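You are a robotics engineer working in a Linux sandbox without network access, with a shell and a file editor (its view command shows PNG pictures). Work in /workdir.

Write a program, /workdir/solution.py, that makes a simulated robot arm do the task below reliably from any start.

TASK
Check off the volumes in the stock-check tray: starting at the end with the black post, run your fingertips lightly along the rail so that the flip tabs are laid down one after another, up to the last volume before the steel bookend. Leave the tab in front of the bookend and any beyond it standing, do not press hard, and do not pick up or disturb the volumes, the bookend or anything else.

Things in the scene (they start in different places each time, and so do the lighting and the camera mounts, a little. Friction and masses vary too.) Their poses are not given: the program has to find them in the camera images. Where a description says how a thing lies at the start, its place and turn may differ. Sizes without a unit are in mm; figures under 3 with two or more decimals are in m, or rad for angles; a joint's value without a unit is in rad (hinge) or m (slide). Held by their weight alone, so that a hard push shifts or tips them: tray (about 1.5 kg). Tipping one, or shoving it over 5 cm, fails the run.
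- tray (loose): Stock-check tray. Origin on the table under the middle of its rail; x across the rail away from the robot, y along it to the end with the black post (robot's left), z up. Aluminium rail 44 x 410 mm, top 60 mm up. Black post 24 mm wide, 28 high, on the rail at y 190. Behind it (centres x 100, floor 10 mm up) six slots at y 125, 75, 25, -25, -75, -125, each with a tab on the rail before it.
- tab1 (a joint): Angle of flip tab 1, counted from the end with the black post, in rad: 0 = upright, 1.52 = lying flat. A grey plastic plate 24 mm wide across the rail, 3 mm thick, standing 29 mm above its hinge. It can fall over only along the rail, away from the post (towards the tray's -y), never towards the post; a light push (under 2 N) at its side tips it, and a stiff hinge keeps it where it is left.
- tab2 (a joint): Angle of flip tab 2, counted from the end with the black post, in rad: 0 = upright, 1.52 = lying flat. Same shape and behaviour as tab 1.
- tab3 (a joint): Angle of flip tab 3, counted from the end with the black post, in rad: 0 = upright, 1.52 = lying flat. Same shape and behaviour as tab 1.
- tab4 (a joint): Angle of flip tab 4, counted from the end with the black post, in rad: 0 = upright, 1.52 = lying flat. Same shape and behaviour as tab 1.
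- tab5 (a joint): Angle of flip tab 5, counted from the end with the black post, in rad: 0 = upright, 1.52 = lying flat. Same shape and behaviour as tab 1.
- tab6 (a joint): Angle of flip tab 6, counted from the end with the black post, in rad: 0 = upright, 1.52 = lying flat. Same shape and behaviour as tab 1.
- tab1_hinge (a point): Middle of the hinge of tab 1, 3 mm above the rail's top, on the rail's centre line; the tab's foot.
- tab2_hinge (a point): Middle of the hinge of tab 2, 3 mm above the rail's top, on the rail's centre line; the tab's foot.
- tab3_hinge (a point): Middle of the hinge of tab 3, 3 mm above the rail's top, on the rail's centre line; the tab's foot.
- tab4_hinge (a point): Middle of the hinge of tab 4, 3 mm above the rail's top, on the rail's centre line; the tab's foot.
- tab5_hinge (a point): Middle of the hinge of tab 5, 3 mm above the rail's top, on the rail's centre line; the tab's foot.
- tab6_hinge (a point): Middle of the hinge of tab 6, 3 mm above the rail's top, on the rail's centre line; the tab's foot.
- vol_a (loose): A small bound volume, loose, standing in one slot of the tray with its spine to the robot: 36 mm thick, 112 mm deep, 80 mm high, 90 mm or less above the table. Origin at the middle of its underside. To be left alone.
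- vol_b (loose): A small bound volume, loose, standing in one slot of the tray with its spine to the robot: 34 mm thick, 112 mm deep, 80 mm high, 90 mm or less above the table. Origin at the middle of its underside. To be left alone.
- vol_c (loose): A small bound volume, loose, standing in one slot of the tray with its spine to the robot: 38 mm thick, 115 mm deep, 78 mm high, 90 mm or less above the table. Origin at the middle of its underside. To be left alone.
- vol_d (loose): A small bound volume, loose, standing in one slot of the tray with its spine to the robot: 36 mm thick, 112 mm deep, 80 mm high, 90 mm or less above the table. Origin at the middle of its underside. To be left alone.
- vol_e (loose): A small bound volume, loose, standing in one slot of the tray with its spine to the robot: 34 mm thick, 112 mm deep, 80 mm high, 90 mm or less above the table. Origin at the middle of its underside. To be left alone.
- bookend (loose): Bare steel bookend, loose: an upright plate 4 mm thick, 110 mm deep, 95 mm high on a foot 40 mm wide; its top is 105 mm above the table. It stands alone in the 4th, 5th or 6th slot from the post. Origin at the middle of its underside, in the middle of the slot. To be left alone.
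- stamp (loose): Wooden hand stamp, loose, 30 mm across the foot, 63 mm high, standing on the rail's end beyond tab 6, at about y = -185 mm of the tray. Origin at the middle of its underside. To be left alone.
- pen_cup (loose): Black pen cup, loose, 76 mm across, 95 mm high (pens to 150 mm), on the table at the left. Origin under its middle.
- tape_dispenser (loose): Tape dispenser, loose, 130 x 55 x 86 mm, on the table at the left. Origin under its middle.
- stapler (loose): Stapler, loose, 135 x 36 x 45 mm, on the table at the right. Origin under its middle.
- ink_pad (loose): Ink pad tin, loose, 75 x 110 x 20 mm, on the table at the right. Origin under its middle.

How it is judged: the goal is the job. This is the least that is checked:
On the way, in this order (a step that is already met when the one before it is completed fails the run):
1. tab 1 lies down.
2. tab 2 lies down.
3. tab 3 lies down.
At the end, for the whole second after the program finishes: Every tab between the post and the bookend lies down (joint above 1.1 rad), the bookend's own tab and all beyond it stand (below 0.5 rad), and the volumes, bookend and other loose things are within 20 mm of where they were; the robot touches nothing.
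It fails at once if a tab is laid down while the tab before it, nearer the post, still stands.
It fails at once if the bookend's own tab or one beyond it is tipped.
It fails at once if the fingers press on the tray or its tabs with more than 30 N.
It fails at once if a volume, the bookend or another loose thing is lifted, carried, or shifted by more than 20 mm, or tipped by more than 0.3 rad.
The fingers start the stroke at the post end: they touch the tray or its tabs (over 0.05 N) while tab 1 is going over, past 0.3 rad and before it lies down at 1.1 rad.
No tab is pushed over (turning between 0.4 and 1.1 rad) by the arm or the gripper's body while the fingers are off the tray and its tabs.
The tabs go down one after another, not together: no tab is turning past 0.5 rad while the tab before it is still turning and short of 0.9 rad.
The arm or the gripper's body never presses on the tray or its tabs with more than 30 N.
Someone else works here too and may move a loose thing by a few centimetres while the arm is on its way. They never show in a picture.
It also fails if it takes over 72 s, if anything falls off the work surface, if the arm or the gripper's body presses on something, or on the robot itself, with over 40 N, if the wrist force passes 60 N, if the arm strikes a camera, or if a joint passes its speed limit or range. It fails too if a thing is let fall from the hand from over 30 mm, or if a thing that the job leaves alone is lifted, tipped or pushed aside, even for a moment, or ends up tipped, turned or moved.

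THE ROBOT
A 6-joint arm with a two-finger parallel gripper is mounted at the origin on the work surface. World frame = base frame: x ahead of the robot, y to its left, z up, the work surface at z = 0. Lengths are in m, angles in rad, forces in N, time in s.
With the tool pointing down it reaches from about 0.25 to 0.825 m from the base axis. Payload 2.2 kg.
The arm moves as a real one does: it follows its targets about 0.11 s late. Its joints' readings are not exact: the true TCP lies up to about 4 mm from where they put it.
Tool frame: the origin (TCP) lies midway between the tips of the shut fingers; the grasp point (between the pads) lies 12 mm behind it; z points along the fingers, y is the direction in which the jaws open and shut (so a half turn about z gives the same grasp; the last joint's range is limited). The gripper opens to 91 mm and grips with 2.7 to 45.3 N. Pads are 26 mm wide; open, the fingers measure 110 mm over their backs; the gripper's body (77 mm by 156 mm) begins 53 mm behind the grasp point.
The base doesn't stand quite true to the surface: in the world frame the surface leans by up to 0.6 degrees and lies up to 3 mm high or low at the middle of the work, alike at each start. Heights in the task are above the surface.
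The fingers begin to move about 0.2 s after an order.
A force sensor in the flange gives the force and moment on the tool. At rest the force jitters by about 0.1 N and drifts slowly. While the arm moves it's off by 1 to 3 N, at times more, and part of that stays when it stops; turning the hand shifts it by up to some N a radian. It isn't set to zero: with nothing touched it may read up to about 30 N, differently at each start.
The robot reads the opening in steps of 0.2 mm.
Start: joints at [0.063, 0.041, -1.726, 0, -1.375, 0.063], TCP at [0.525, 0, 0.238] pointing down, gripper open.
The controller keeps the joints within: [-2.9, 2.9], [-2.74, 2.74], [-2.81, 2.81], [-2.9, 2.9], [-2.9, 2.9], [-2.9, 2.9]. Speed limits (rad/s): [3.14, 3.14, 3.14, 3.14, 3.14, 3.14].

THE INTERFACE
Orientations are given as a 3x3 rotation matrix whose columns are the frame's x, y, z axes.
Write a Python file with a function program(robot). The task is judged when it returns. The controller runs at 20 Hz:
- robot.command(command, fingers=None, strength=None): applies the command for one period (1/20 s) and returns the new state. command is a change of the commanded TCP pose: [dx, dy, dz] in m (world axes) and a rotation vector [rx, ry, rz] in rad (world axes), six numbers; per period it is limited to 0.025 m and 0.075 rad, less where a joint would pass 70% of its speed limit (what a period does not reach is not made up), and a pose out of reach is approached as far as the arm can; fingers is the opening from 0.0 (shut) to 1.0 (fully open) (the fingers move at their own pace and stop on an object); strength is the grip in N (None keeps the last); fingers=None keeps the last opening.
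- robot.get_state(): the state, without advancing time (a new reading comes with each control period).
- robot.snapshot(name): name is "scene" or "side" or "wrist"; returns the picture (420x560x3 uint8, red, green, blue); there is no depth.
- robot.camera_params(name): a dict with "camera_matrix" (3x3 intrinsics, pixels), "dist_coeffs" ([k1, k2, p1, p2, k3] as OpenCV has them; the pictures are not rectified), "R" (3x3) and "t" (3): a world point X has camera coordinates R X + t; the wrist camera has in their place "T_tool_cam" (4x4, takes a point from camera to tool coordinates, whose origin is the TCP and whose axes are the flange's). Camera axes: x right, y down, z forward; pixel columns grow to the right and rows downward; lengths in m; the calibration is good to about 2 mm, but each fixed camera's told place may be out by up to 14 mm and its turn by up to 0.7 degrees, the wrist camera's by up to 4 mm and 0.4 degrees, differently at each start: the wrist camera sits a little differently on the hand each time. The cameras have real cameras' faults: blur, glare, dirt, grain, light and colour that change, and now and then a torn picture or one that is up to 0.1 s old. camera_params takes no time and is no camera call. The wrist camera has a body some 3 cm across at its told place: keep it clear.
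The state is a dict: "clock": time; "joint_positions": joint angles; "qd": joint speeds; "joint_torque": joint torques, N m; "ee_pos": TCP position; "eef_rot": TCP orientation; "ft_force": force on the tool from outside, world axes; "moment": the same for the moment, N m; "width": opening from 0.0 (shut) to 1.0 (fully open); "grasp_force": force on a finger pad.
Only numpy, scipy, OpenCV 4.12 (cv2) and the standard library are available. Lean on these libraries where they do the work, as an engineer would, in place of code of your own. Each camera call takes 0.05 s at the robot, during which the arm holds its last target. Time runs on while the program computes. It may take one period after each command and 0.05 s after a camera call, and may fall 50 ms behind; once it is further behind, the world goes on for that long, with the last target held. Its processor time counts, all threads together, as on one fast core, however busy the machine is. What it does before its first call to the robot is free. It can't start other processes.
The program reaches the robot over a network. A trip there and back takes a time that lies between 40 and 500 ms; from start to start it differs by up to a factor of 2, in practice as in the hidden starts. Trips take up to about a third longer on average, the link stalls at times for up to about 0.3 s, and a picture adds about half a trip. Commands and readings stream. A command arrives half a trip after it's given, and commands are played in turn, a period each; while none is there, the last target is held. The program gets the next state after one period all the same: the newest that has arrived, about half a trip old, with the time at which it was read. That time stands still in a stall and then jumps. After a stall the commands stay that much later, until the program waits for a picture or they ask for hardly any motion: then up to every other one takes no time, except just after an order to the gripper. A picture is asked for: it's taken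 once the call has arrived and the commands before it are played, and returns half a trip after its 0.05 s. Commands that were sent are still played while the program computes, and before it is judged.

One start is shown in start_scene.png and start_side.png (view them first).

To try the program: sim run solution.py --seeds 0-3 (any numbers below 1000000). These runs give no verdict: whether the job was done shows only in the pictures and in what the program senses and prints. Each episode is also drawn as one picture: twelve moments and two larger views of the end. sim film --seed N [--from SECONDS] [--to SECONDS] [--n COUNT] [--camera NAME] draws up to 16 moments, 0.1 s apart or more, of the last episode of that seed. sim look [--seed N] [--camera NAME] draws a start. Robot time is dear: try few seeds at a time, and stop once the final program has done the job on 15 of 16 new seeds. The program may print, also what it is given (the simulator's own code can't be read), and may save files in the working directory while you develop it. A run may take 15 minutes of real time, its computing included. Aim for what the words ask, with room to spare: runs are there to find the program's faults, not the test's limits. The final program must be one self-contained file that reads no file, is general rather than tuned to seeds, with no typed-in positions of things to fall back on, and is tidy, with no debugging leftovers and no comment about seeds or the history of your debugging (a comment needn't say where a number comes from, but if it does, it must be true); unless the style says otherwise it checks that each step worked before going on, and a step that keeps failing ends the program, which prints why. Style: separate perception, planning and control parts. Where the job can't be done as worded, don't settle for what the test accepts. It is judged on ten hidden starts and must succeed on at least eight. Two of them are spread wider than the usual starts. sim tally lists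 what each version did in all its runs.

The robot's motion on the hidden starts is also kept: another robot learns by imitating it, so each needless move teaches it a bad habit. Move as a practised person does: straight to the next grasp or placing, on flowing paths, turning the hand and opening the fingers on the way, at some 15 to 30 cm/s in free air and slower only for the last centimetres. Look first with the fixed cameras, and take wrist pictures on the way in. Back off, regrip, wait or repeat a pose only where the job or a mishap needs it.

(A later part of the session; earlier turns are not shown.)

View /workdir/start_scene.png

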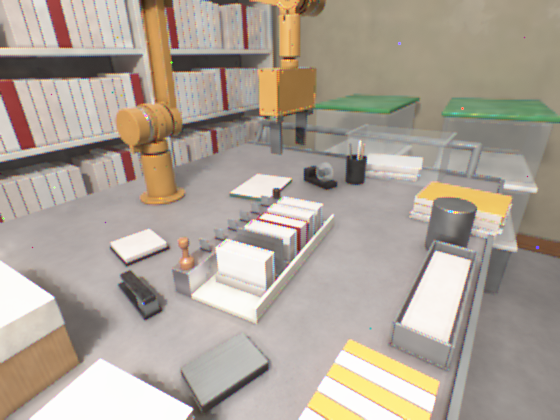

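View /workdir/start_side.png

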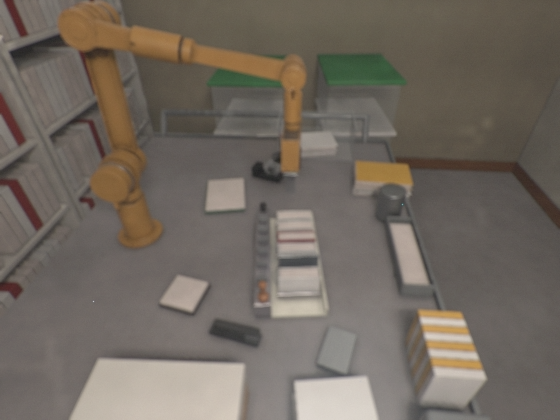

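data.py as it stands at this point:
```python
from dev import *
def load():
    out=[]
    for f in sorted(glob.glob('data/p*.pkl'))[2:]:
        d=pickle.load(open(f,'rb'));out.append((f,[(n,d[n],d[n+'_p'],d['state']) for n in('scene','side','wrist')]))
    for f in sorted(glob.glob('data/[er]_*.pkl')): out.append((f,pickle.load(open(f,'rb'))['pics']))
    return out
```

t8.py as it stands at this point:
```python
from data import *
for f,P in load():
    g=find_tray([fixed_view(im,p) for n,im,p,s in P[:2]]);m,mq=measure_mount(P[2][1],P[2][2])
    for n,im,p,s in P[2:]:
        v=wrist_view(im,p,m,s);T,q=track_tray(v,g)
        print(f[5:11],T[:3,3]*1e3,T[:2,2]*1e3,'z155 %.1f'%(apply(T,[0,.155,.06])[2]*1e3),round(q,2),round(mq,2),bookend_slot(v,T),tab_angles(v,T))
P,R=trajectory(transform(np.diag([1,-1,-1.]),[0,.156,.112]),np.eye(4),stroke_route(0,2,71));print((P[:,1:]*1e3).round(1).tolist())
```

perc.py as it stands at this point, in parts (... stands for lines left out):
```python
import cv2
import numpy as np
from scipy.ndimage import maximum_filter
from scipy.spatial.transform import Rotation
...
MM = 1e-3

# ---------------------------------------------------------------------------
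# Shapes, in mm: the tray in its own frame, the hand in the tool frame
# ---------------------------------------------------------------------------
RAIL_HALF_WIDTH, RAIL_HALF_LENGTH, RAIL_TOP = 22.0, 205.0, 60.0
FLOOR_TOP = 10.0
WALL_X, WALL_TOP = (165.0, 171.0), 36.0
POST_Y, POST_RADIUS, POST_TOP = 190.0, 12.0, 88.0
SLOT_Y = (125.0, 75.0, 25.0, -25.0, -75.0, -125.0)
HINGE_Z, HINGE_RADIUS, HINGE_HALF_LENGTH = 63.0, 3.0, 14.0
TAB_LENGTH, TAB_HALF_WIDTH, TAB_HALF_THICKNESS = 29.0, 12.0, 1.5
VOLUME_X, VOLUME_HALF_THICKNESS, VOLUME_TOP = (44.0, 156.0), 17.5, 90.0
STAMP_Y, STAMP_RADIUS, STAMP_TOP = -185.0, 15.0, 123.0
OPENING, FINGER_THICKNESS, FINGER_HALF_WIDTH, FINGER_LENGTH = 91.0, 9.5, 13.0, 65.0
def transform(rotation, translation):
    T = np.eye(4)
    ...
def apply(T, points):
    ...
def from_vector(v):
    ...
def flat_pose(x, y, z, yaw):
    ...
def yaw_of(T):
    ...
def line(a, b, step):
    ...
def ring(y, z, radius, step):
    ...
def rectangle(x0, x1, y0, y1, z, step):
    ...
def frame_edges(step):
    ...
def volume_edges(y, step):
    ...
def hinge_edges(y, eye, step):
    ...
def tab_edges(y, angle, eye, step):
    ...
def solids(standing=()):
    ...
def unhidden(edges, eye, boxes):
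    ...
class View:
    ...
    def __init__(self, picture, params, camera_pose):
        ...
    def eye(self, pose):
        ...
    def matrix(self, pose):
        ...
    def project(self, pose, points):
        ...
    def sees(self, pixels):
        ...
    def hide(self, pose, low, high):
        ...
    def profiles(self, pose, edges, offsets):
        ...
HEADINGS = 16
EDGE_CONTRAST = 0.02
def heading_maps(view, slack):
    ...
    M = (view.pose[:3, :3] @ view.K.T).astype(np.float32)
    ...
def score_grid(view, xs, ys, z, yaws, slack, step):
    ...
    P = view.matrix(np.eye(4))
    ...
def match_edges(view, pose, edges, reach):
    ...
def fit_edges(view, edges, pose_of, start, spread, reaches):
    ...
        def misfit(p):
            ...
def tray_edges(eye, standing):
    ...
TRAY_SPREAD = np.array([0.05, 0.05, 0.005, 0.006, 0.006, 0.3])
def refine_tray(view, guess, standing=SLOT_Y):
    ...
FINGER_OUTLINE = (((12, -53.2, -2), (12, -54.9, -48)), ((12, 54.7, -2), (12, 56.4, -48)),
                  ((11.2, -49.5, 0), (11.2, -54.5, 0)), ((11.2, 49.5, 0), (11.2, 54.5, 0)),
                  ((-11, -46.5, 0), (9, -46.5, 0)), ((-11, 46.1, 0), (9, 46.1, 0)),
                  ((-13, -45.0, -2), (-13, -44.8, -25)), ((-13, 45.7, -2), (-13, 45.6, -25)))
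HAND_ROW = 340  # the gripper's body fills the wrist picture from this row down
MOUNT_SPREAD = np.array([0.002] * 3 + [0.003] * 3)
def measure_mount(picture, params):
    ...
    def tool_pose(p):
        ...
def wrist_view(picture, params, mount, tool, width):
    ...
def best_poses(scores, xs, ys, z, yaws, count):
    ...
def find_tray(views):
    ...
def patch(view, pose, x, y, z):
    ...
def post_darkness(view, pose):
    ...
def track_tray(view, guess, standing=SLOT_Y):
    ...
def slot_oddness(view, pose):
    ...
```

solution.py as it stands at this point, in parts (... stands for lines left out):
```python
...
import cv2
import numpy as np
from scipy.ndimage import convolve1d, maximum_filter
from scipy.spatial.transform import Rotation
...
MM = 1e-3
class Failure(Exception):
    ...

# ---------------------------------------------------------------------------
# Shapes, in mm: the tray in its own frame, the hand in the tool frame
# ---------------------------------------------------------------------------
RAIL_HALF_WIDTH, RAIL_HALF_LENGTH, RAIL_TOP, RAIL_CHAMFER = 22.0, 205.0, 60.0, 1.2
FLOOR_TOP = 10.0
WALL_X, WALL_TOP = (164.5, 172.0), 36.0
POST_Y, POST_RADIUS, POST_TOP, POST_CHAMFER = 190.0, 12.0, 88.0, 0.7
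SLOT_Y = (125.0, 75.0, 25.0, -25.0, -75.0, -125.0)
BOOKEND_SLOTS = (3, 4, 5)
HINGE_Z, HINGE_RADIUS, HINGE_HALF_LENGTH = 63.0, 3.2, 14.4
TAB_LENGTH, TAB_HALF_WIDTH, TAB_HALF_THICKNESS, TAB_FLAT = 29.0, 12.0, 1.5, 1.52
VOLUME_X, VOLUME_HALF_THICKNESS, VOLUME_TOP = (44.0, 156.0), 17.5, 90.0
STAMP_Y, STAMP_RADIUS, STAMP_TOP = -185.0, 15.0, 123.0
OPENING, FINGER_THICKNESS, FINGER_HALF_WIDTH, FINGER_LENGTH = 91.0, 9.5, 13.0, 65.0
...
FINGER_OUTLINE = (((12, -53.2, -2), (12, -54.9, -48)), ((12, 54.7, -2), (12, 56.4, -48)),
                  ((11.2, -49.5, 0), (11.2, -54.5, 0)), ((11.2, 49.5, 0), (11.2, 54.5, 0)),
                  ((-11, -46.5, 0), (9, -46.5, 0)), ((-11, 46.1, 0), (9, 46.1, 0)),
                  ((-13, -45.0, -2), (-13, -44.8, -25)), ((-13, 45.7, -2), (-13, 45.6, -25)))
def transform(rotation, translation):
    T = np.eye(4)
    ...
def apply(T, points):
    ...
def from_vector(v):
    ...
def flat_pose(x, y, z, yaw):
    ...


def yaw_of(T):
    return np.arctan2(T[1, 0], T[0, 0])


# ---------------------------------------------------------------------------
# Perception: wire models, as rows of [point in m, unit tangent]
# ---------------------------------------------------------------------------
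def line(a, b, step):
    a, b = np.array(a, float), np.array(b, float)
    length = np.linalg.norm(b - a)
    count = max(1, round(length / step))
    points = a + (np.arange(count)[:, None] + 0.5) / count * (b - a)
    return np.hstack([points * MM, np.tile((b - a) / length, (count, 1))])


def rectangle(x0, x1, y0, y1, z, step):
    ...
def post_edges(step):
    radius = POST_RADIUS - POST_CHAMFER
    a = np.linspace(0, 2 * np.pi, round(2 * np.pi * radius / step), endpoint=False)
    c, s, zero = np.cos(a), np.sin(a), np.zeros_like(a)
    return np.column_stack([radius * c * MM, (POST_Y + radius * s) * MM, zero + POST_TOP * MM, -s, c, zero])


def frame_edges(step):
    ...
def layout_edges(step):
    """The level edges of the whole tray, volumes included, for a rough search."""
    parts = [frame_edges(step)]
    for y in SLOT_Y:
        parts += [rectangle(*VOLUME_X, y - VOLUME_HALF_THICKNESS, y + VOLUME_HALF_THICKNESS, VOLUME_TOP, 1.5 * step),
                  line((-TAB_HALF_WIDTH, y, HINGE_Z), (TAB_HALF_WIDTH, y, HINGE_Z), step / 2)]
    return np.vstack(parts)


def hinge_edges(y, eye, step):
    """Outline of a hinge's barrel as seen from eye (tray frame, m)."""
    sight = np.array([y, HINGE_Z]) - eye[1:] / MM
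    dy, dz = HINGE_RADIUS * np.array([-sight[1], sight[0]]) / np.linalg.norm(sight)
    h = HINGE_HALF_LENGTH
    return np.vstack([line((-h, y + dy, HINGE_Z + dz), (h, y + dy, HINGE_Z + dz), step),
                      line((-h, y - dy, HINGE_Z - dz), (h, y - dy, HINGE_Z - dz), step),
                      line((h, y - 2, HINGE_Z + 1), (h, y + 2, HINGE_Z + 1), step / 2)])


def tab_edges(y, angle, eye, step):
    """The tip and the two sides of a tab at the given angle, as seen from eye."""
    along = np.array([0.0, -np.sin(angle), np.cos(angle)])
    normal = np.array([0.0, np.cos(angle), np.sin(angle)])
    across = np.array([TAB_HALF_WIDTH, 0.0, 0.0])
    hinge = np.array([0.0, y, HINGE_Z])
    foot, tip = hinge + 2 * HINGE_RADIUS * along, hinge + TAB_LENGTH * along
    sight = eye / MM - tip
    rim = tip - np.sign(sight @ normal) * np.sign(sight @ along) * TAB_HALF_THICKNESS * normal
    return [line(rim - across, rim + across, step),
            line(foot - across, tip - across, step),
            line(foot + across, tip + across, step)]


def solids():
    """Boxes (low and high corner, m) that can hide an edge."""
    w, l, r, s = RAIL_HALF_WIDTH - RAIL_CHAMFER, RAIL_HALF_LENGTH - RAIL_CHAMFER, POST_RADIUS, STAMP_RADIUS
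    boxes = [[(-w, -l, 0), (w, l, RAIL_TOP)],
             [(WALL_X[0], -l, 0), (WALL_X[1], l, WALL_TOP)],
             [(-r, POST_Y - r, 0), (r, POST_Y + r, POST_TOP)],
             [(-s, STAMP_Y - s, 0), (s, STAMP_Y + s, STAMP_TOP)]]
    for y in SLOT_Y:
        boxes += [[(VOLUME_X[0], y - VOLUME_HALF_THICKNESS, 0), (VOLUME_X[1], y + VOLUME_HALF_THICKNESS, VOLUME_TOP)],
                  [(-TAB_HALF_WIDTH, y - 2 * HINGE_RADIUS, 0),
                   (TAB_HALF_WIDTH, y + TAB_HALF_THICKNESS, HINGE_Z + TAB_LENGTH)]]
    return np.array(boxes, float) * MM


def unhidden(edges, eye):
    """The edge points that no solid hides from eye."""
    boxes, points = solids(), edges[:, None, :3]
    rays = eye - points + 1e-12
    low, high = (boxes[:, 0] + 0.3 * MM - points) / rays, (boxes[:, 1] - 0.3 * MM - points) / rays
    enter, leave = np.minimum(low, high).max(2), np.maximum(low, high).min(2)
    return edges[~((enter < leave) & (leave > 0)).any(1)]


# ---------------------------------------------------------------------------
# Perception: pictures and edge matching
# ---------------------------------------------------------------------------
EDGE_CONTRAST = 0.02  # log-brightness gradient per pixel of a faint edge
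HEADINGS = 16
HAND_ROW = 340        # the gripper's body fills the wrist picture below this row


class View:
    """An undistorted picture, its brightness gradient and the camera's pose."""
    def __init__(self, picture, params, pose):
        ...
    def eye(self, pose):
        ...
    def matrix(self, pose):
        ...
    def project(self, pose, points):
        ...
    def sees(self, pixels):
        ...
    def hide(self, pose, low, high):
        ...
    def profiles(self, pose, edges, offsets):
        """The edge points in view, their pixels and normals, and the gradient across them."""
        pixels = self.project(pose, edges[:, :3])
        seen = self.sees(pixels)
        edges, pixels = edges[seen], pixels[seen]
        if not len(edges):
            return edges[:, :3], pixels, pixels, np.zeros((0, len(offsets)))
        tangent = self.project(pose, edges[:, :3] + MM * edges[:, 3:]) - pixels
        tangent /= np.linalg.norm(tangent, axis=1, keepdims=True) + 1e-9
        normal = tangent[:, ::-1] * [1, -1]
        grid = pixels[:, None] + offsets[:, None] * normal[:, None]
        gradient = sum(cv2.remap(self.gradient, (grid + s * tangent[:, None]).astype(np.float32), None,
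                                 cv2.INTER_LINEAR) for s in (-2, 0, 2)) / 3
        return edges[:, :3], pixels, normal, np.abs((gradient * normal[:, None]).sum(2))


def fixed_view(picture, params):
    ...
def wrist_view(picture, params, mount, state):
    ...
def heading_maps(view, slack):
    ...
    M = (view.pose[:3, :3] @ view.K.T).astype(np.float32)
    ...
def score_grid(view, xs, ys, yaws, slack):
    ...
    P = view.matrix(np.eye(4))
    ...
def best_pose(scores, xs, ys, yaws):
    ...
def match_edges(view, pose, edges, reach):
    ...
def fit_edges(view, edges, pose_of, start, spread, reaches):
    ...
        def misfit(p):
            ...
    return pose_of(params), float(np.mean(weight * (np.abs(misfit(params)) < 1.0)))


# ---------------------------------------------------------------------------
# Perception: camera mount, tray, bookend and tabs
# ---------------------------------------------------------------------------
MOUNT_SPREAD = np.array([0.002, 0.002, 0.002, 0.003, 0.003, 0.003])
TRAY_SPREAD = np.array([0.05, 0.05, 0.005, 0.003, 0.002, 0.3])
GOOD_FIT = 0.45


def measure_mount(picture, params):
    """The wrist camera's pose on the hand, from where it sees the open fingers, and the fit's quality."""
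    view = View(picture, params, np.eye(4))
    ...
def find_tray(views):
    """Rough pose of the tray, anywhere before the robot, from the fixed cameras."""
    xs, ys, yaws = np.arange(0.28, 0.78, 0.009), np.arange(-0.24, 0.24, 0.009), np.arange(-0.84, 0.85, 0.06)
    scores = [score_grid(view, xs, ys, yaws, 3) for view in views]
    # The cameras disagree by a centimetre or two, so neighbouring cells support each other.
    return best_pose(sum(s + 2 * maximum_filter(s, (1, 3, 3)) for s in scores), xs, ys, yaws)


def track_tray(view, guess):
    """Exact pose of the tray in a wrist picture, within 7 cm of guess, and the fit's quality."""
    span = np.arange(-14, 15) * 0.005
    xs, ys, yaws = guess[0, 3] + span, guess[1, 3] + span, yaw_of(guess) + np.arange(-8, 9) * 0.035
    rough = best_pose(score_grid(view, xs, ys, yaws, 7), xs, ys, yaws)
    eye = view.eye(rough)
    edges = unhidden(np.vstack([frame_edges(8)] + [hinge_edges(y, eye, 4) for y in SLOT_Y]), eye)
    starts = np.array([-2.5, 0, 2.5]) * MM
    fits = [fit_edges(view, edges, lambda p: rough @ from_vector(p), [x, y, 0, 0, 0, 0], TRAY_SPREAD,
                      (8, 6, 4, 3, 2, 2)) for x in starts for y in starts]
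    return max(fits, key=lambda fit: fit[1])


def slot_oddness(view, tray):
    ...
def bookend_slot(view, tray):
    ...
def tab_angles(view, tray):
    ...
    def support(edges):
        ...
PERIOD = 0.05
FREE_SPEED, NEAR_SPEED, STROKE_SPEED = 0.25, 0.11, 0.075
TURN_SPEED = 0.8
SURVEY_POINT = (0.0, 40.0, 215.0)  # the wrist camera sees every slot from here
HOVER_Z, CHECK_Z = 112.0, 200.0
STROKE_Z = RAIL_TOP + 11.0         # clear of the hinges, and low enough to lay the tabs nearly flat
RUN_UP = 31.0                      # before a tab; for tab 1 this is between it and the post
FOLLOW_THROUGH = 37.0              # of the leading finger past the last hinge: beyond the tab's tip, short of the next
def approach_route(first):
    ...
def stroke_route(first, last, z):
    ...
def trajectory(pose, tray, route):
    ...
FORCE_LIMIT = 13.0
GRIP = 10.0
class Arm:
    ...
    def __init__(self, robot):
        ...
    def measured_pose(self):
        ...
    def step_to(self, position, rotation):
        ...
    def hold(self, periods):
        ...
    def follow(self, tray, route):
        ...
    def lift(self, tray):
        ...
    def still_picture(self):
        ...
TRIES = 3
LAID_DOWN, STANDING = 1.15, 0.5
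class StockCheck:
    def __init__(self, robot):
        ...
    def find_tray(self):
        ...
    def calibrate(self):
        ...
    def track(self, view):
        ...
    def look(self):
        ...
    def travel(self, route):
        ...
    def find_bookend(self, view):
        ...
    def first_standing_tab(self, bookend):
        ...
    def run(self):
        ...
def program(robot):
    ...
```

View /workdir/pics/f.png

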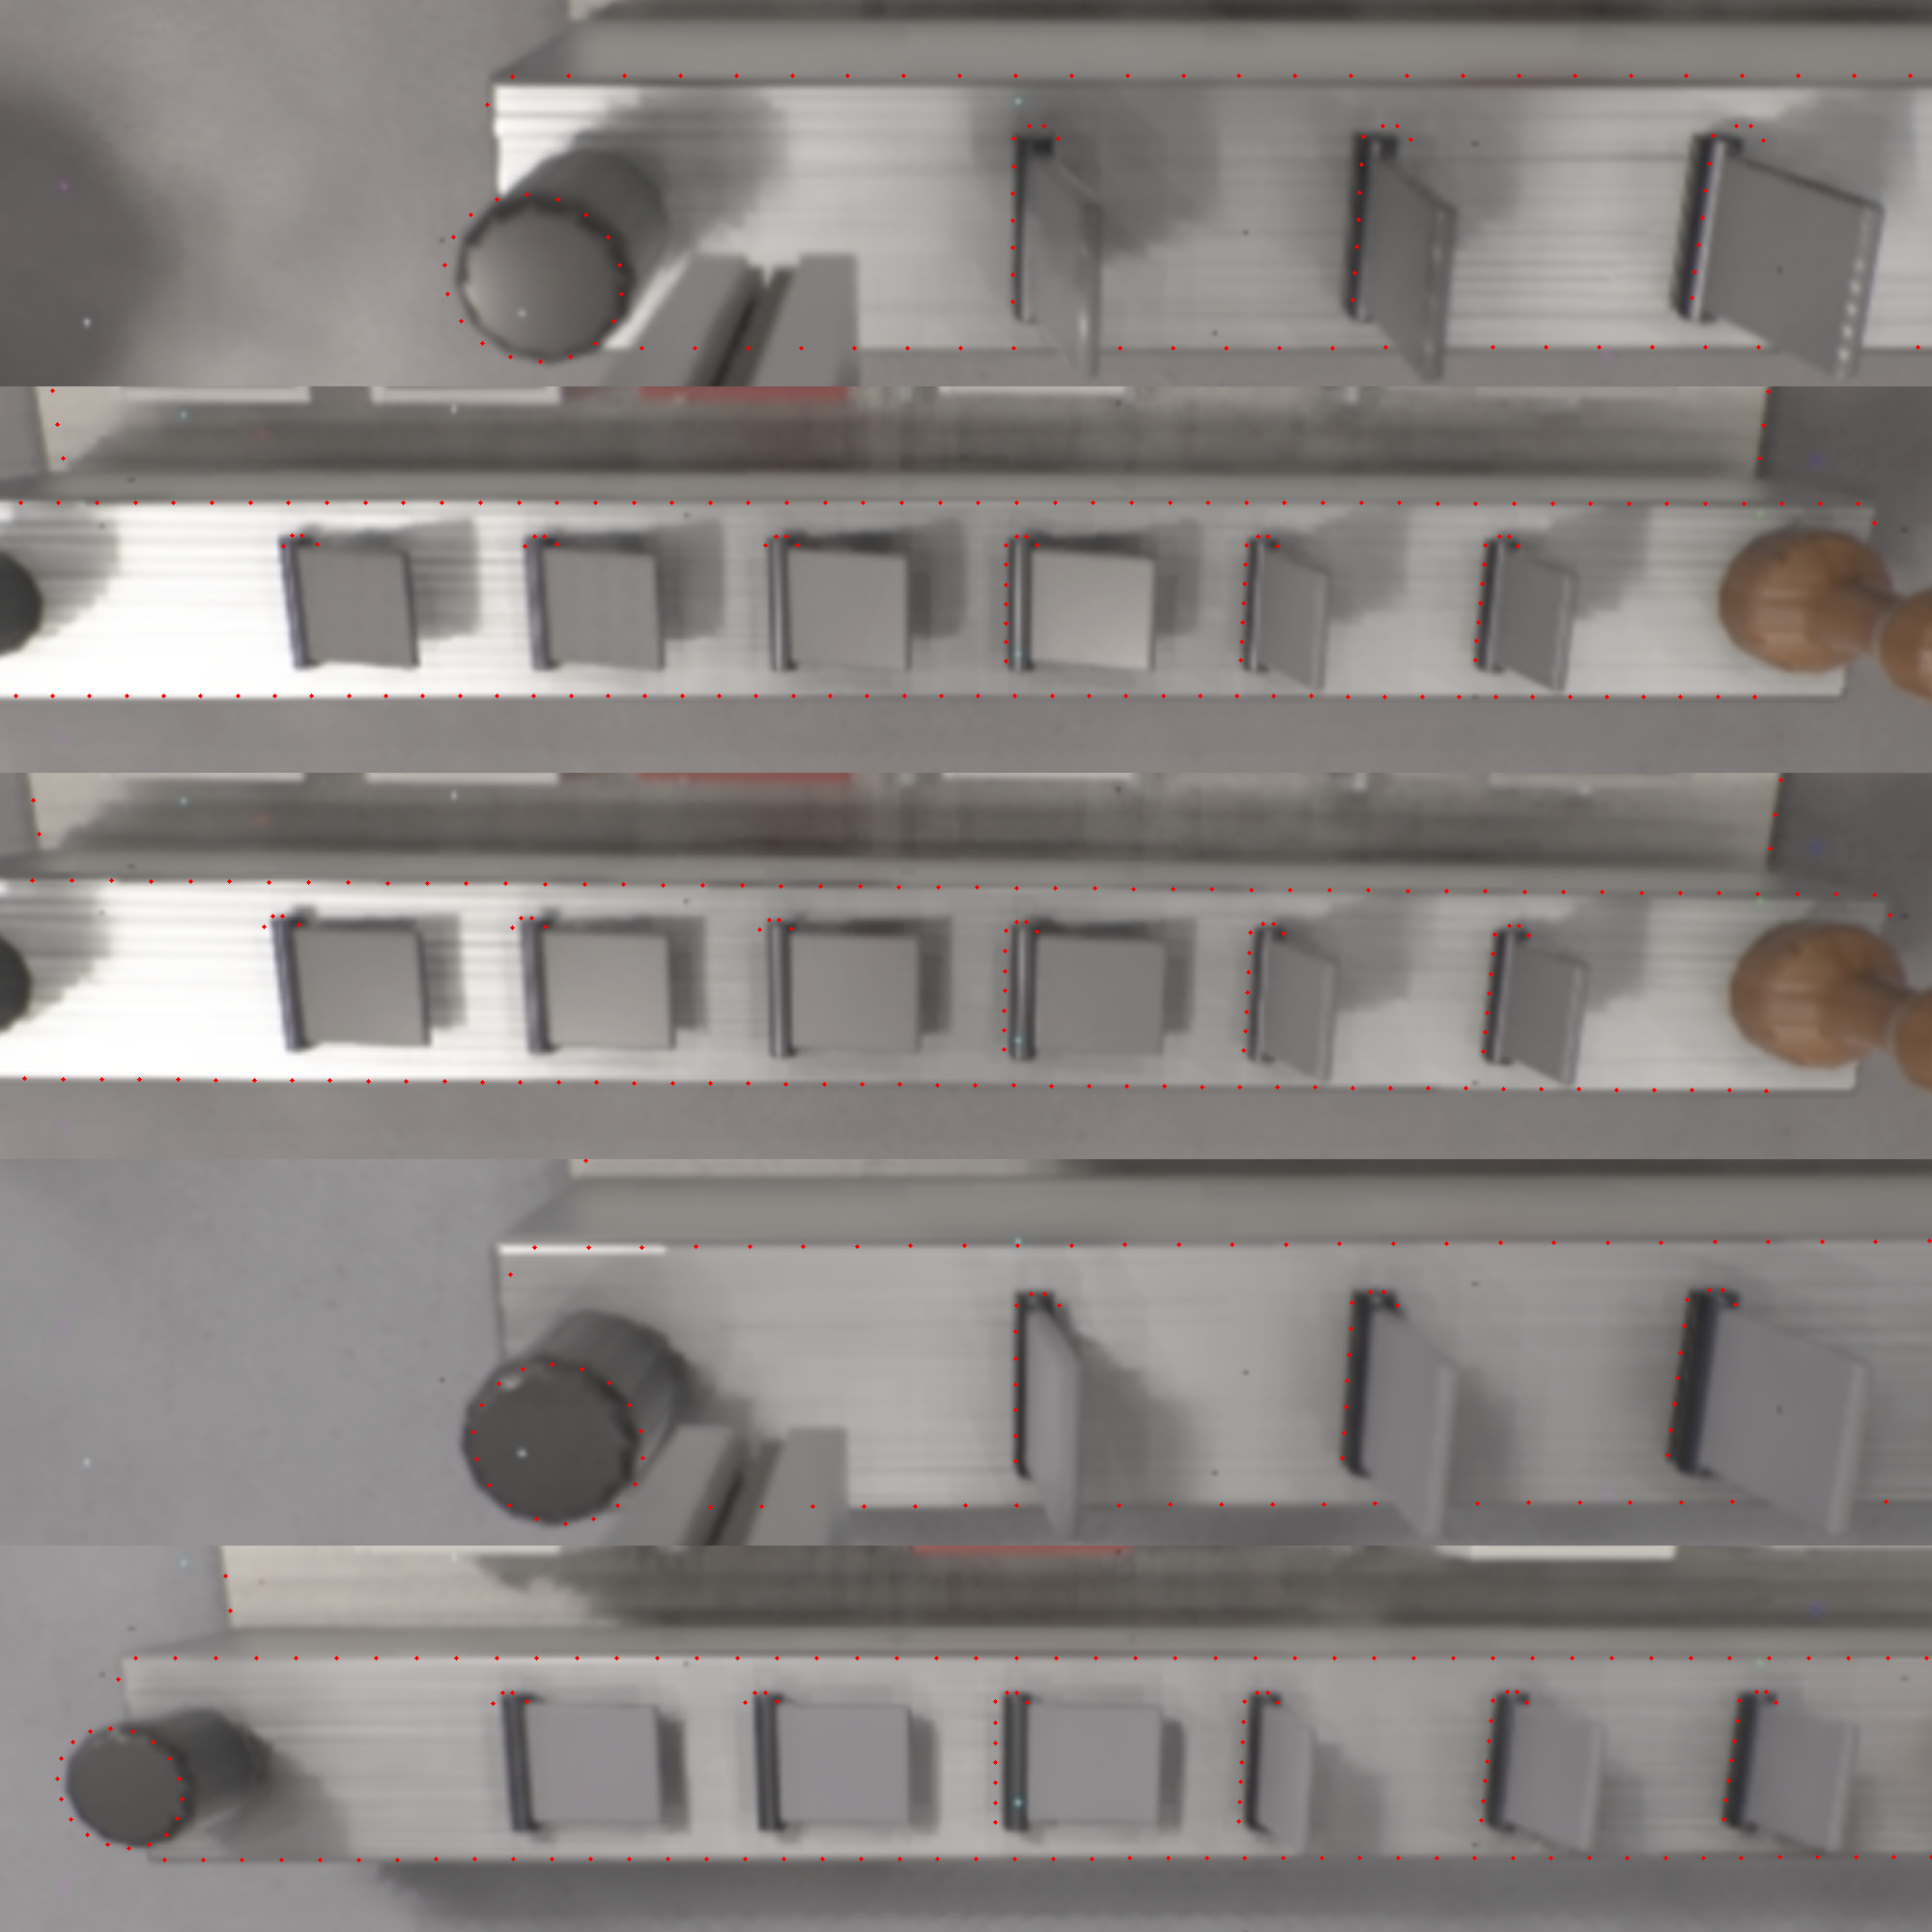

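```bash
cd /workdir; python3 - <<'E'
s=open('solution.py').read()
def rep(a,b):
    global s
    assert a in s,a
    s=s.replace(a,b)
rep('''# Perception: wire models, as rows of [point in m, unit tangent]
''','''# Perception: wire models, as rows of [point in m, unit tangent, shaded]
# A shaded edge is darker on its left, seen from above; other edges may be either way.
''')
rep("def line(a, b, step):","def line(a, b, step, shaded=False):")
rep("np.tile((b - a) / length, (count, 1))])","np.tile([*(b - a) / length, shaded], (count, 1))])")
rep('''    radius = POST_RADIUS - POST_CHAMFER
    a = np.linspace(0, 2 * np.pi, round(2 * np.pi * radius / step), endpoint=False)
    c, s, zero = np.cos(a), np.sin(a), np.zeros_like(a)
    return np.column_stack([radius * c * MM, (POST_Y + radius * s) * MM, zero + POST_TOP * MM, -s, c, zero])
''','''    a = np.linspace(0, 2 * np.pi, round(2 * np.pi * POST_RADIUS / step) + 1)
    rim = np.column_stack([POST_RADIUS * np.cos(a), POST_Y + POST_RADIUS * np.sin(a), np.full(len(a), POST_TOP)])
    return np.vstack([line(p, q, step, shaded=True) for p, q in zip(rim, rim[1:])])
''')
rep("POST_Y, POST_RADIUS, POST_TOP, POST_CHAMFER = 190.0, 12.0, 88.0, 0.7","POST_Y, POST_RADIUS, POST_TOP = 190.0, 12.0, 88.0")
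a=s.index("def hinge_edges");b=s.index("def tab_edges")
s=s[:a]+'''def hinge_edges(y, eye, step):
    """The post's side and the two ends of a hinge's dark barrel, as seen from eye (tray frame, m)."""
    sight = np.array([y, HINGE_Z]) - eye[1:] / MM
    dy, dz = HINGE_RADIUS * np.array([-sight[1], sight[0]]) / np.linalg.norm(sight)
    h = HINGE_HALF_LENGTH
    return np.vstack([line((h - 2, y + dy, HINGE_Z + dz), (2 - h, y + dy, HINGE_Z + dz), step, shaded=True),
                      line((h, y - 2, HINGE_Z + 1), (h, y + 2, HINGE_Z + 1), step, shaded=True)])


'''+s[b:]
rep("def solids():","def solids(standing):")
rep('''    for y in SLOT_Y:
        boxes += [[(VOLUME_X[0], y - VOLUME_HALF_THICKNESS, 0), (VOLUME_X[1], y + VOLUME_HALF_THICKNESS, VOLUME_TOP)],
                  [(-TAB_HALF_WIDTH, y - 2 * HINGE_RADIUS, 0),
                   (TAB_HALF_WIDTH, y + TAB_HALF_THICKNESS, HINGE_Z + TAB_LENGTH)]]
''','''    boxes += [[(VOLUME_X[0], y - VOLUME_HALF_THICKNESS, 0), (VOLUME_X[1], y + VOLUME_HALF_THICKNESS, VOLUME_TOP)]
              for y in SLOT_Y]
    boxes += [[(-TAB_HALF_WIDTH, y - 2 * HINGE_RADIUS, 0), (TAB_HALF_WIDTH, y, HINGE_Z + TAB_LENGTH)] for y in standing]
''')
rep("def unhidden(edges, eye):","def unhidden(edges, eye, standing=SLOT_Y):")
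rep("solids(), edges","solids(standing), edges")
rep("MM * edges[:, 3:])","MM * edges[:, 3:6])")
rep('''        return edges[:, :3], pixels, normal, np.abs((gradient * normal[:, None]).sum(2))''','''        across = (gradient * normal[:, None]).sum(2)
        return edges[:, :3], pixels, normal, np.where(edges[:, 6:], np.maximum(-across, 0), np.abs(across))''')
rep("def track_tray(view, guess):","def track_tray(view, guess, standing):")
rep("for y in SLOT_Y]), eye)\n    starts","for y in SLOT_Y]), eye, standing)\n    starts")
rep("0.003, 0.002, 0.3])","0.02, 0.005, 0.3])")
rep("EDGE_CONTRAST = 0.02 ","EDGE_CONTRAST = 0.02 ")
open('solution.py','w').write(s)
E
cat > t8.py <<'E'
from data import *
import solution
O=[]
for f,P in load():
    g=find_tray([fixed_view(im,p) for n,im,p,s in P[:2]]);m,mq=measure_mount(P[2][1],P[2][2]);o=[]
    for k,(n,im,p,s) in enumerate(P[2:6]):
        st=SLOT_Y if k<2 or (k==2 and 'e_' in f) else ()
        v=wrist_view(im,p,m,s);T,q=track_tray(v,g,st);o.append((T,st,im,p,s))
        print(f[5:11],T[:3,3]*1e3,T[:2,2]*1e3,'z100 %.1f'%(apply(T,[0,.1,.06])[2]*1e3),round(q,2))
    O.append((f,m,o))
pickle.dump(O,open('data/fits.pk','wb'))
E
OMP_NUM_THREADS=1 python3 t8.py
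```

```text
p02_2e [589.95  13.8    1.55] [  1.93 -10.32] z100 62.6 0.91
p03_c9 [582.41 -10.57   1.38] [ -0.03 -13.1 ] z100 62.7 0.82
p04_83 [453.83 -23.7    0.09] [ -4.82 -15.66] z100 61.7 0.84
p05_d1 [548.72  39.64  -1.37] [-1.59  0.45] z100 58.6 0.97
p06_7c [532.77 -93.21  -1.45] [ -1.55 -18.44] z100 60.4 0.85
p07_27 [457.21  35.13   1.62] [ -1.37 -10.93] z100 62.7 0.79
p08_6f [489.93 -30.87   0.7 ] [ -1.69 -10.11] z100 61.7 0.86
p09_b2 [501.06  20.78   1.58] [-4.79 -9.97] z100 62.5 0.92
p10_52 [531.37  35.55   1.05] [ -4.63 -13.81] z100 62.5 0.96
p11_a7 [436.65  14.28   1.15] [-2.89 -8.81] z100 62.1 0.83
e_3668 [589.95  13.83   1.57] [  1.93 -10.31] z100 62.6 0.91
e_3668 [589.64  12.5   -0.82] [  1.54 -13.01] z100 60.5 0.83
e_3668 [591.22  12.34   0.56] [  4.38 -10.7 ] z100 61.7 0.71
e_3668 [590.37  12.94   0.81] [ -5.14 -11.62] z100 61.8 0.92
e_7a2b [545.63   2.43   1.35] [ -4.61 -14.19] z100 62.8 0.91
e_7a2b [544.62   2.21  -2.01] [ -7.06 -20.58] z100 60.1 0.84
e_7a2b [543.77   2.34  -1.29] [ -7.23 -28.4 ] z100 61.6 0.67
e_7a2b [544.8    2.73  -1.16] [ -5.81 -20.75] z100 61.0 0.84
r_a0b2 [548.76  39.67  -1.34] [-1.66  0.28] z100 58.7 0.97
r_a0b2 [548.58  39.77  -1.2 ] [ -0.64 -17.89] z100 60.6 0.82
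r_a0b2 [549.38  40.71   1.6 ] [ -7.14 -11.81] z100 62.9 0.9
r_a0b2 [548.64  39.7   -1.16] [  0.65 -17.54] z100 60.6 0.82
r_bb0f [453.84 -23.7    0.08] [ -4.87 -15.68] z100 61.7 0.84
r_bb0f [452.6  -24.2   -3.47] [ -2.8  -18.83] z100 58.4 0.87
r_bb0f [453.73 -23.44   0.36] [ -3.29 -16.26] z100 62.0 0.9
r_bb0f [453.89 -23.61   0.2 ] [ -4.46 -17.13] z100 62.0 0.9
r_cd42 [475.94 -33.29   0.24] [ -8.24 -10.49] z100 61.4 0.82
r_cd42 [473.01 -33.63  -2.64] [ -5.02 -16.69] z100 59.1 0.75
r_cd42 [475.79 -33.01   0.28] [ -8.66 -10.28] z100 61.5 0.86
r_cd42 [473.65 -33.55  -2.  ] [ -5.46 -17.04] z100 59.8 0.79
r_d9f7 [457.22  35.15   1.61] [ -1.43 -11.06] z100 62.7 0.79
r_d9f7 [455.73  35.45  -1.42] [ -2.69 -17.55] z100 60.3 0.8
r_d9f7 [457.06  35.49   1.21] [ -1.63 -11.06] z100 62.3 0.84
r_d9f7 [456.66  35.19   0.83] [ -1.58 -11.17] z100 62.0 0.83
r_e055 [582.44 -10.65   1.39] [ -0.31 -12.96] z100 62.7 0.8
r_e055 [581.36 -11.42  -1.59] [ -1.89 -20.35] z100 60.4 0.82
r_e055 [581.86 -10.84  -0.61] [ -1.87 -23.6 ] z100 61.7 0.82
r_e055 [581.13 -11.41  -1.79] [ -2.34 -21.85] z100 60.4 0.88
r_f020 [532.7  -93.21  -1.38] [ -1.18 -18.18] z100 60.4 0.85
r_f020 [532.04 -94.12  -2.49] [ -1.96 -17.89] z100 59.3 0.85
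r_f020 [533.5  -94.46   0.32] [ -2.04 -13.81] z100 61.7 0.89
r_f020 [533.54 -94.26   0.34] [ -2.21 -14.39] z100 61.8 0.89
```

```bash
cd /workdir; cat > t7.py <<'E'
from data import *
import solution,sys
from scipy.optimize import least_squares
from scipy.sparse import lil_matrix
O=[o for o in pickle.load(open('data/fits.pk','rb')) if len(o[2])>1 or o[0][5:8] in('p08','p09','p10','p11')]
names='near far end+ end- floor+ floor- wall0 wall1 hr hend pr py hz floorz | f cx cy k1 asp'.replace('| ','').split()
g0=np.array([-21,20.6,204,-204,205.3,-205.3,164.5,172,3.2,14.4,12,190,63,10, 0,0,0,0,0.]);sig=np.array([3]*8+[.5,1,.5,1,.01,1]+[20,10,10,30,float(sys.argv[1])]);NG=len(g0)
def model(g,eye):
    solution.HINGE_RADIUS=g[8];solution.HINGE_HALF_LENGTH=g[9];solution.POST_RADIUS=g[10];solution.POST_Y=g[11]
    L=lambda a,b,n:line(a,b,np.linalg.norm(np.subtract(a,b))/n)
    H=[hinge_edges(y,eye,4.1) for y in SLOT_Y]
    parts=[L((g[0],-200,60),(g[0],200,60),50),L((g[1],-200,60),(g[1],200,60),50),L((-20,g[2],60),(20,g[2],60),6),L((-20,g[3],60),(20,g[3],60),6),
     L((24,g[4],g[13]),(162,g[4],g[13]),18),L((24,g[5],g[13]),(162,g[5],g[13]),18),L((g[6],-200,36),(g[6],200,36),25),L((g[7],-200,36),(g[7],200,36),25),post_edges(2*np.pi*g[10]/18)]+[h[:-1] for h in H]+[np.vstack([h[-1:] for h in H])]
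    return np.vstack(parts),np.concatenate([[i]*len(p) for i,p in enumerate(parts)])
def proj(g,K,C,P):
    X=apply(C,P);n=X[:,:2]/X[:,2:];n=n*(1+g[17]*1e-3*(n**2).sum(1,keepdims=True))*(1+g[14]*1e-3)*[1,1+g[18]*1e-3]
    return n*K[0,0]+K[:2,2]+g[15:17]
M=[]
for j,(f,m,o) in enumerate(O):
    for T,st,im,p,s in o:
        v=wrist_view(im,p,m,s);eye=v.eye(T);E,lab=model(g0,eye);Ev=unhidden(E,eye,st)
        P,fo,n,w=match_edges(v,T,Ev,4);idx=np.array([np.argmin(np.abs(E[:,:3]-p).sum(1)) for p in P]);M.append((j,v,transform(s['eef_rot'],s['ee_pos']),eye,idx,fo,n,w))
def parts(x):
    g=x[:NG];out=[];Q=x[NG:].reshape(-1,9)*1e-3
    for j,v,tool,eye,i,fo,n,w in M:
        C=np.linalg.inv(tool@from_vector(np.r_[0,0,0,Q[j,6:]])@O[j][1])@O[j][2][0][0]@from_vector(Q[j,:6])
        out.append(((proj(g,v.K,C,model(g,eye)[0][i,:3])-fo)*n).sum(1))
    return out
def res(x):
    return np.concatenate([np.sqrt(m[-1])*r for m,r in zip(M,parts(x))]+[(x[:NG]-g0)/sig*.3,x[NG:].reshape(-1,9)[:,6:].ravel()/8*.3])
x=np.r_[g0,np.zeros(9*len(O))];N=len(res(x));S=lil_matrix((N,len(x)));S[:,:NG]=1;k=0
for m in M: S[k:k+len(m[4]),NG+9*m[0]:NG+9*m[0]+9]=1;k+=len(m[4])
k+=NG
for j in range(len(O)): S[k+3*j:k+3*j+3,NG+9*j:NG+9*j+9]=1
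from scipy.optimize._numdiff import approx_derivative
for it in range(8):
    r=res(x);J=approx_derivative(res,x,method='2-point',abs_step=1e-3,sparsity=S).toarray();w=1/(1+(r/(2 if it<2 else .6))**2);w[k-NG:]=1
    x=x-np.linalg.solve(J.T*w@J+1e-6*np.eye(len(x)),J.T*w@r)
print(np.median(np.abs(res(x))),dict(zip(names,x[:NG].round(2).tolist())))
lab=model(g0,np.array([0,0,1.]))[1]
for m,r in zip(M,parts(x)):
    j=m[0];q=x[NG:].reshape(-1,9)[j];T=O[j][2][0][0]@from_vector(q[:6]*1e-3)
    print(O[j][0][5:11],'%.1f'%(apply(T,[0,.1,.06])[2]*1e3),T[:2,2]*1e3,q[6:],' '.join('%4.1f'%np.median(r[lab[m[4]]==k]) if (lab[m[4]]==k).any() else '    ' for k in range(16)))
E
OMP_NUM_THREADS=1 python3 t7.py 5
```

```text
0.27936500016685456 {'near': -21.62, 'far': 19.69, 'end+': 204.28, 'end-': -203.53, 'floor+': 205.08, 'floor-': -204.14, 'wall0': 164.44, 'wall1': 171.51, 'hr': 3.54, 'hend': 13.53, 'pr': 11.82, 'py': 189.81, 'hz': 63.0, 'floorz': 12.81, 'f': -11.49, 'cx': 1.64, 'cy': 2.83, 'k1': -2.87, 'asp': 3.2}
p08_6f 63.6 [ -0.11 -10.25] [ 0. -0.  0.]  0.2  0.1 -1.6  0.5 -0.1 -0.0 -0.4 -0.1 -0.7  0.2 -0.0  0.2 -0.0 -0.2 -0.2  0.1
p09_b2 63.8 [-10.   -11.04] [ 0. -0.  0.]  0.2 -0.0       0.5 -0.1  0.1  0.7 -0.4  0.7      -0.1 -0.2  0.4  0.1 -0.2 -0.0
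p10_52 64.4 [ -2.4  -14.43] [-0.  0. -0.] -0.1  0.1      -0.9  0.1  0.0  0.3 -0.3            0.2 -0.1  0.2  0.1  0.0  0.1
p11_a7 63.2 [-5.38 -8.18] [ 0. -0.  0.]  0.4 -0.2 -1.4      -0.0  0.0 -0.0 -0.1 -0.5       0.1  0.8  0.2 -0.5       1.0
e_3668 63.3 [-2.51 -1.53] [-10.86  -0.46  -8.74] -0.0  0.4 -0.7 -0.8 -0.1 -0.5            1.6                 0.8  0.3  0.3  0.0
e_3668 63.3 [-2.51 -1.53] [-10.86  -0.46  -8.74]  0.6 -0.3  0.2       0.2                 0.2  0.0  0.1  0.2 -0.4            0.1
e_3668 63.3 [-2.51 -1.53] [-10.86  -0.46  -8.74]  0.0  2.0 -0.6      -0.2                 0.1 -0.2 -0.5 -1.3                -0.1
e_3668 63.3 [-2.51 -1.53] [-10.86  -0.46  -8.74] -0.0 -0.1       2.1  0.5  0.0            1.9 -0.1 -0.1  0.0  0.2  0.2  0.2  0.2
e_7a2b 62.8 [ 3.08 -3.73] [-13.98  -7.17  -6.35] -0.2  0.4 -0.5  0.1 -0.2  0.1  0.8 -0.0  0.6      -0.1 -0.1  0.2  0.2  0.2  0.0
e_7a2b 62.8 [ 3.08 -3.73] [-13.98  -7.17  -6.35]  0.5  0.0  0.1      -0.0                 0.1 -0.0  0.3  0.2  0.2            0.8
e_7a2b 62.8 [ 3.08 -3.73] [-13.98  -7.17  -6.35] -0.1  0.1 -0.5      -0.1                 0.1 -0.9 -0.2 -1.6                -0.1
e_7a2b 62.8 [ 3.08 -3.73] [-13.98  -7.17  -6.35] -0.3 -0.2 -0.3       0.1                 0.1 -0.6 -0.0  0.2  0.2  0.1  0.1 -0.3
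r_a0b2 63.3 [-5.15 -0.18] [-14.19  -4.19  -7.91]  0.2 -0.0       0.2  5.7  0.1                          -0.7  0.2  0.3  0.2 -0.4
r_a0b2 63.3 [-5.15 -0.18] [-14.19  -4.19  -7.91]  0.3  0.9  0.1       0.1                -0.1 -0.2 -0.0 -0.3 -0.0           -0.3
r_a0b2 63.3 [-5.15 -0.18] [-14.19  -4.19  -7.91]  0.1 -0.1       0.3  0.1 -0.2            1.7 -0.1 -0.0  0.6  0.6  0.4  0.2 -0.1
r_a0b2 63.3 [-5.15 -0.18] [-14.19  -4.19  -7.91]  0.1  1.5  0.4       0.0                -0.2 -0.1  0.0 -0.4 -0.3           -0.4
r_bb0f 61.7 [11.68 -1.36] [-18.51  -8.79  -3.13]  0.0  0.1 -0.5  1.7 -0.1  1.7 -0.5  0.9 -0.5 -0.9  0.1 -0.4 -0.9      -1.2  0.5
r_bb0f 61.7 [11.68 -1.36] [-18.51  -8.79  -3.13] -0.4  0.0  1.5       0.3                -0.8 -0.3  0.3  0.5  0.1            0.2
r_bb0f 61.7 [11.68 -1.36] [-18.51  -8.79  -3.13] -0.2 -0.1      -0.8      -0.2                 0.5  0.4  0.1  0.0  0.0  0.3 -0.1
r_bb0f 61.7 [11.68 -1.36] [-18.51  -8.79  -3.13]  0.2  0.2      -0.8      -0.2                 0.2  0.1 -0.2 -0.2 -0.4 -0.0  0.2
r_cd42 62.1 [-3.58  4.74] [-14.72 -14.53  -8.04]  0.2 -0.2  0.0  1.8  0.5  0.1  0.3 -0.4  0.3 -0.5  0.3 -0.2 -0.6 -1.0 -1.2  0.4
r_cd42 62.1 [-3.58  4.74] [-14.72 -14.53  -8.04]  0.4 -0.6  0.4       0.5                -0.0 -0.5 -0.0  0.2  0.2            0.0
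r_cd42 62.1 [-3.58  4.74] [-14.72 -14.53  -8.04]  0.3 -0.2 -1.8      -0.5 -1.3            0.5  0.7  0.9  0.8  0.3 -0.0  0.1  0.2
r_cd42 62.1 [-3.58  4.74] [-14.72 -14.53  -8.04]  0.3 -0.2 -0.3      -0.2                 0.5 -0.1 -0.1 -0.1 -0.3            0.5
r_d9f7 62.8 [13.2 -1.4] [-12.79  -9.03  -3.04] -0.3  1.0       2.7 -0.0  1.3 -0.6  0.2      -0.2 -0.3 -0.4 -0.2 -0.4       0.1
r_d9f7 62.8 [13.2 -1.4] [-12.79  -9.03  -3.04] -0.4 -0.2 -0.4       0.1                -0.2 -0.5  0.2  0.4  0.1           -0.4
r_d9f7 62.8 [13.2 -1.4] [-12.79  -9.03  -3.04] -0.2  1.0      -1.0      -0.3                 0.6  0.4  0.1  0.2  0.2  0.6 -0.5
r_d9f7 62.8 [13.2 -1.4] [-12.79  -9.03  -3.04] -0.5  0.6      -0.9       0.0                -0.1 -0.2 -0.4 -0.4 -0.3  0.2 -0.9
r_e055 62.8 [ 3.95 -4.06] [-11.79 -12.74  -2.56] -0.1  0.6  0.1 -0.5  0.1 -0.3            0.5            0.5  0.4  0.1  0.1 -0.4
r_e055 62.8 [ 3.95 -4.06] [-11.79 -12.74  -2.56]  0.3  0.1  0.8      -0.2                 0.1 -0.1  0.2  0.1 -0.3            0.2
r_e055 62.8 [ 3.95 -4.06] [-11.79 -12.74  -2.56] -0.1 -0.1  0.0      -0.1 -0.0            0.1  0.0 -0.2 -0.1  0.1  0.0 -0.2 -0.6
r_e055 62.8 [ 3.95 -4.06] [-11.79 -12.74  -2.56] -0.1 -0.3  1.0       0.0                -0.1 -0.8  0.1  0.1 -0.2            0.0
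r_f020 62.1 [ 2.54 -2.62] [-12.82  -9.05  -5.78] -0.2  0.1 -0.6      -0.5  0.1           -0.5 -3.7  0.6 -0.0  0.1 -0.1 -0.2  0.2
r_f020 62.1 [ 2.54 -2.62] [-12.82  -9.05  -5.78] -0.1  0.1  0.4       0.0                -0.2  0.1  0.5  0.7  0.4            0.8
r_f020 62.1 [ 2.54 -2.62] [-12.82  -9.05  -5.78] -0.2  0.1       0.4       0.2                -0.0 -0.2 -0.4 -0.4 -0.7 -0.3  0.1
r_f020 62.1 [ 2.54 -2.62] [-12.82  -9.05  -5.78] -0.1  0.1       0.0      -0.0                 0.3 -0.0 -0.2 -0.1 -0.5 -0.0  0.2
```

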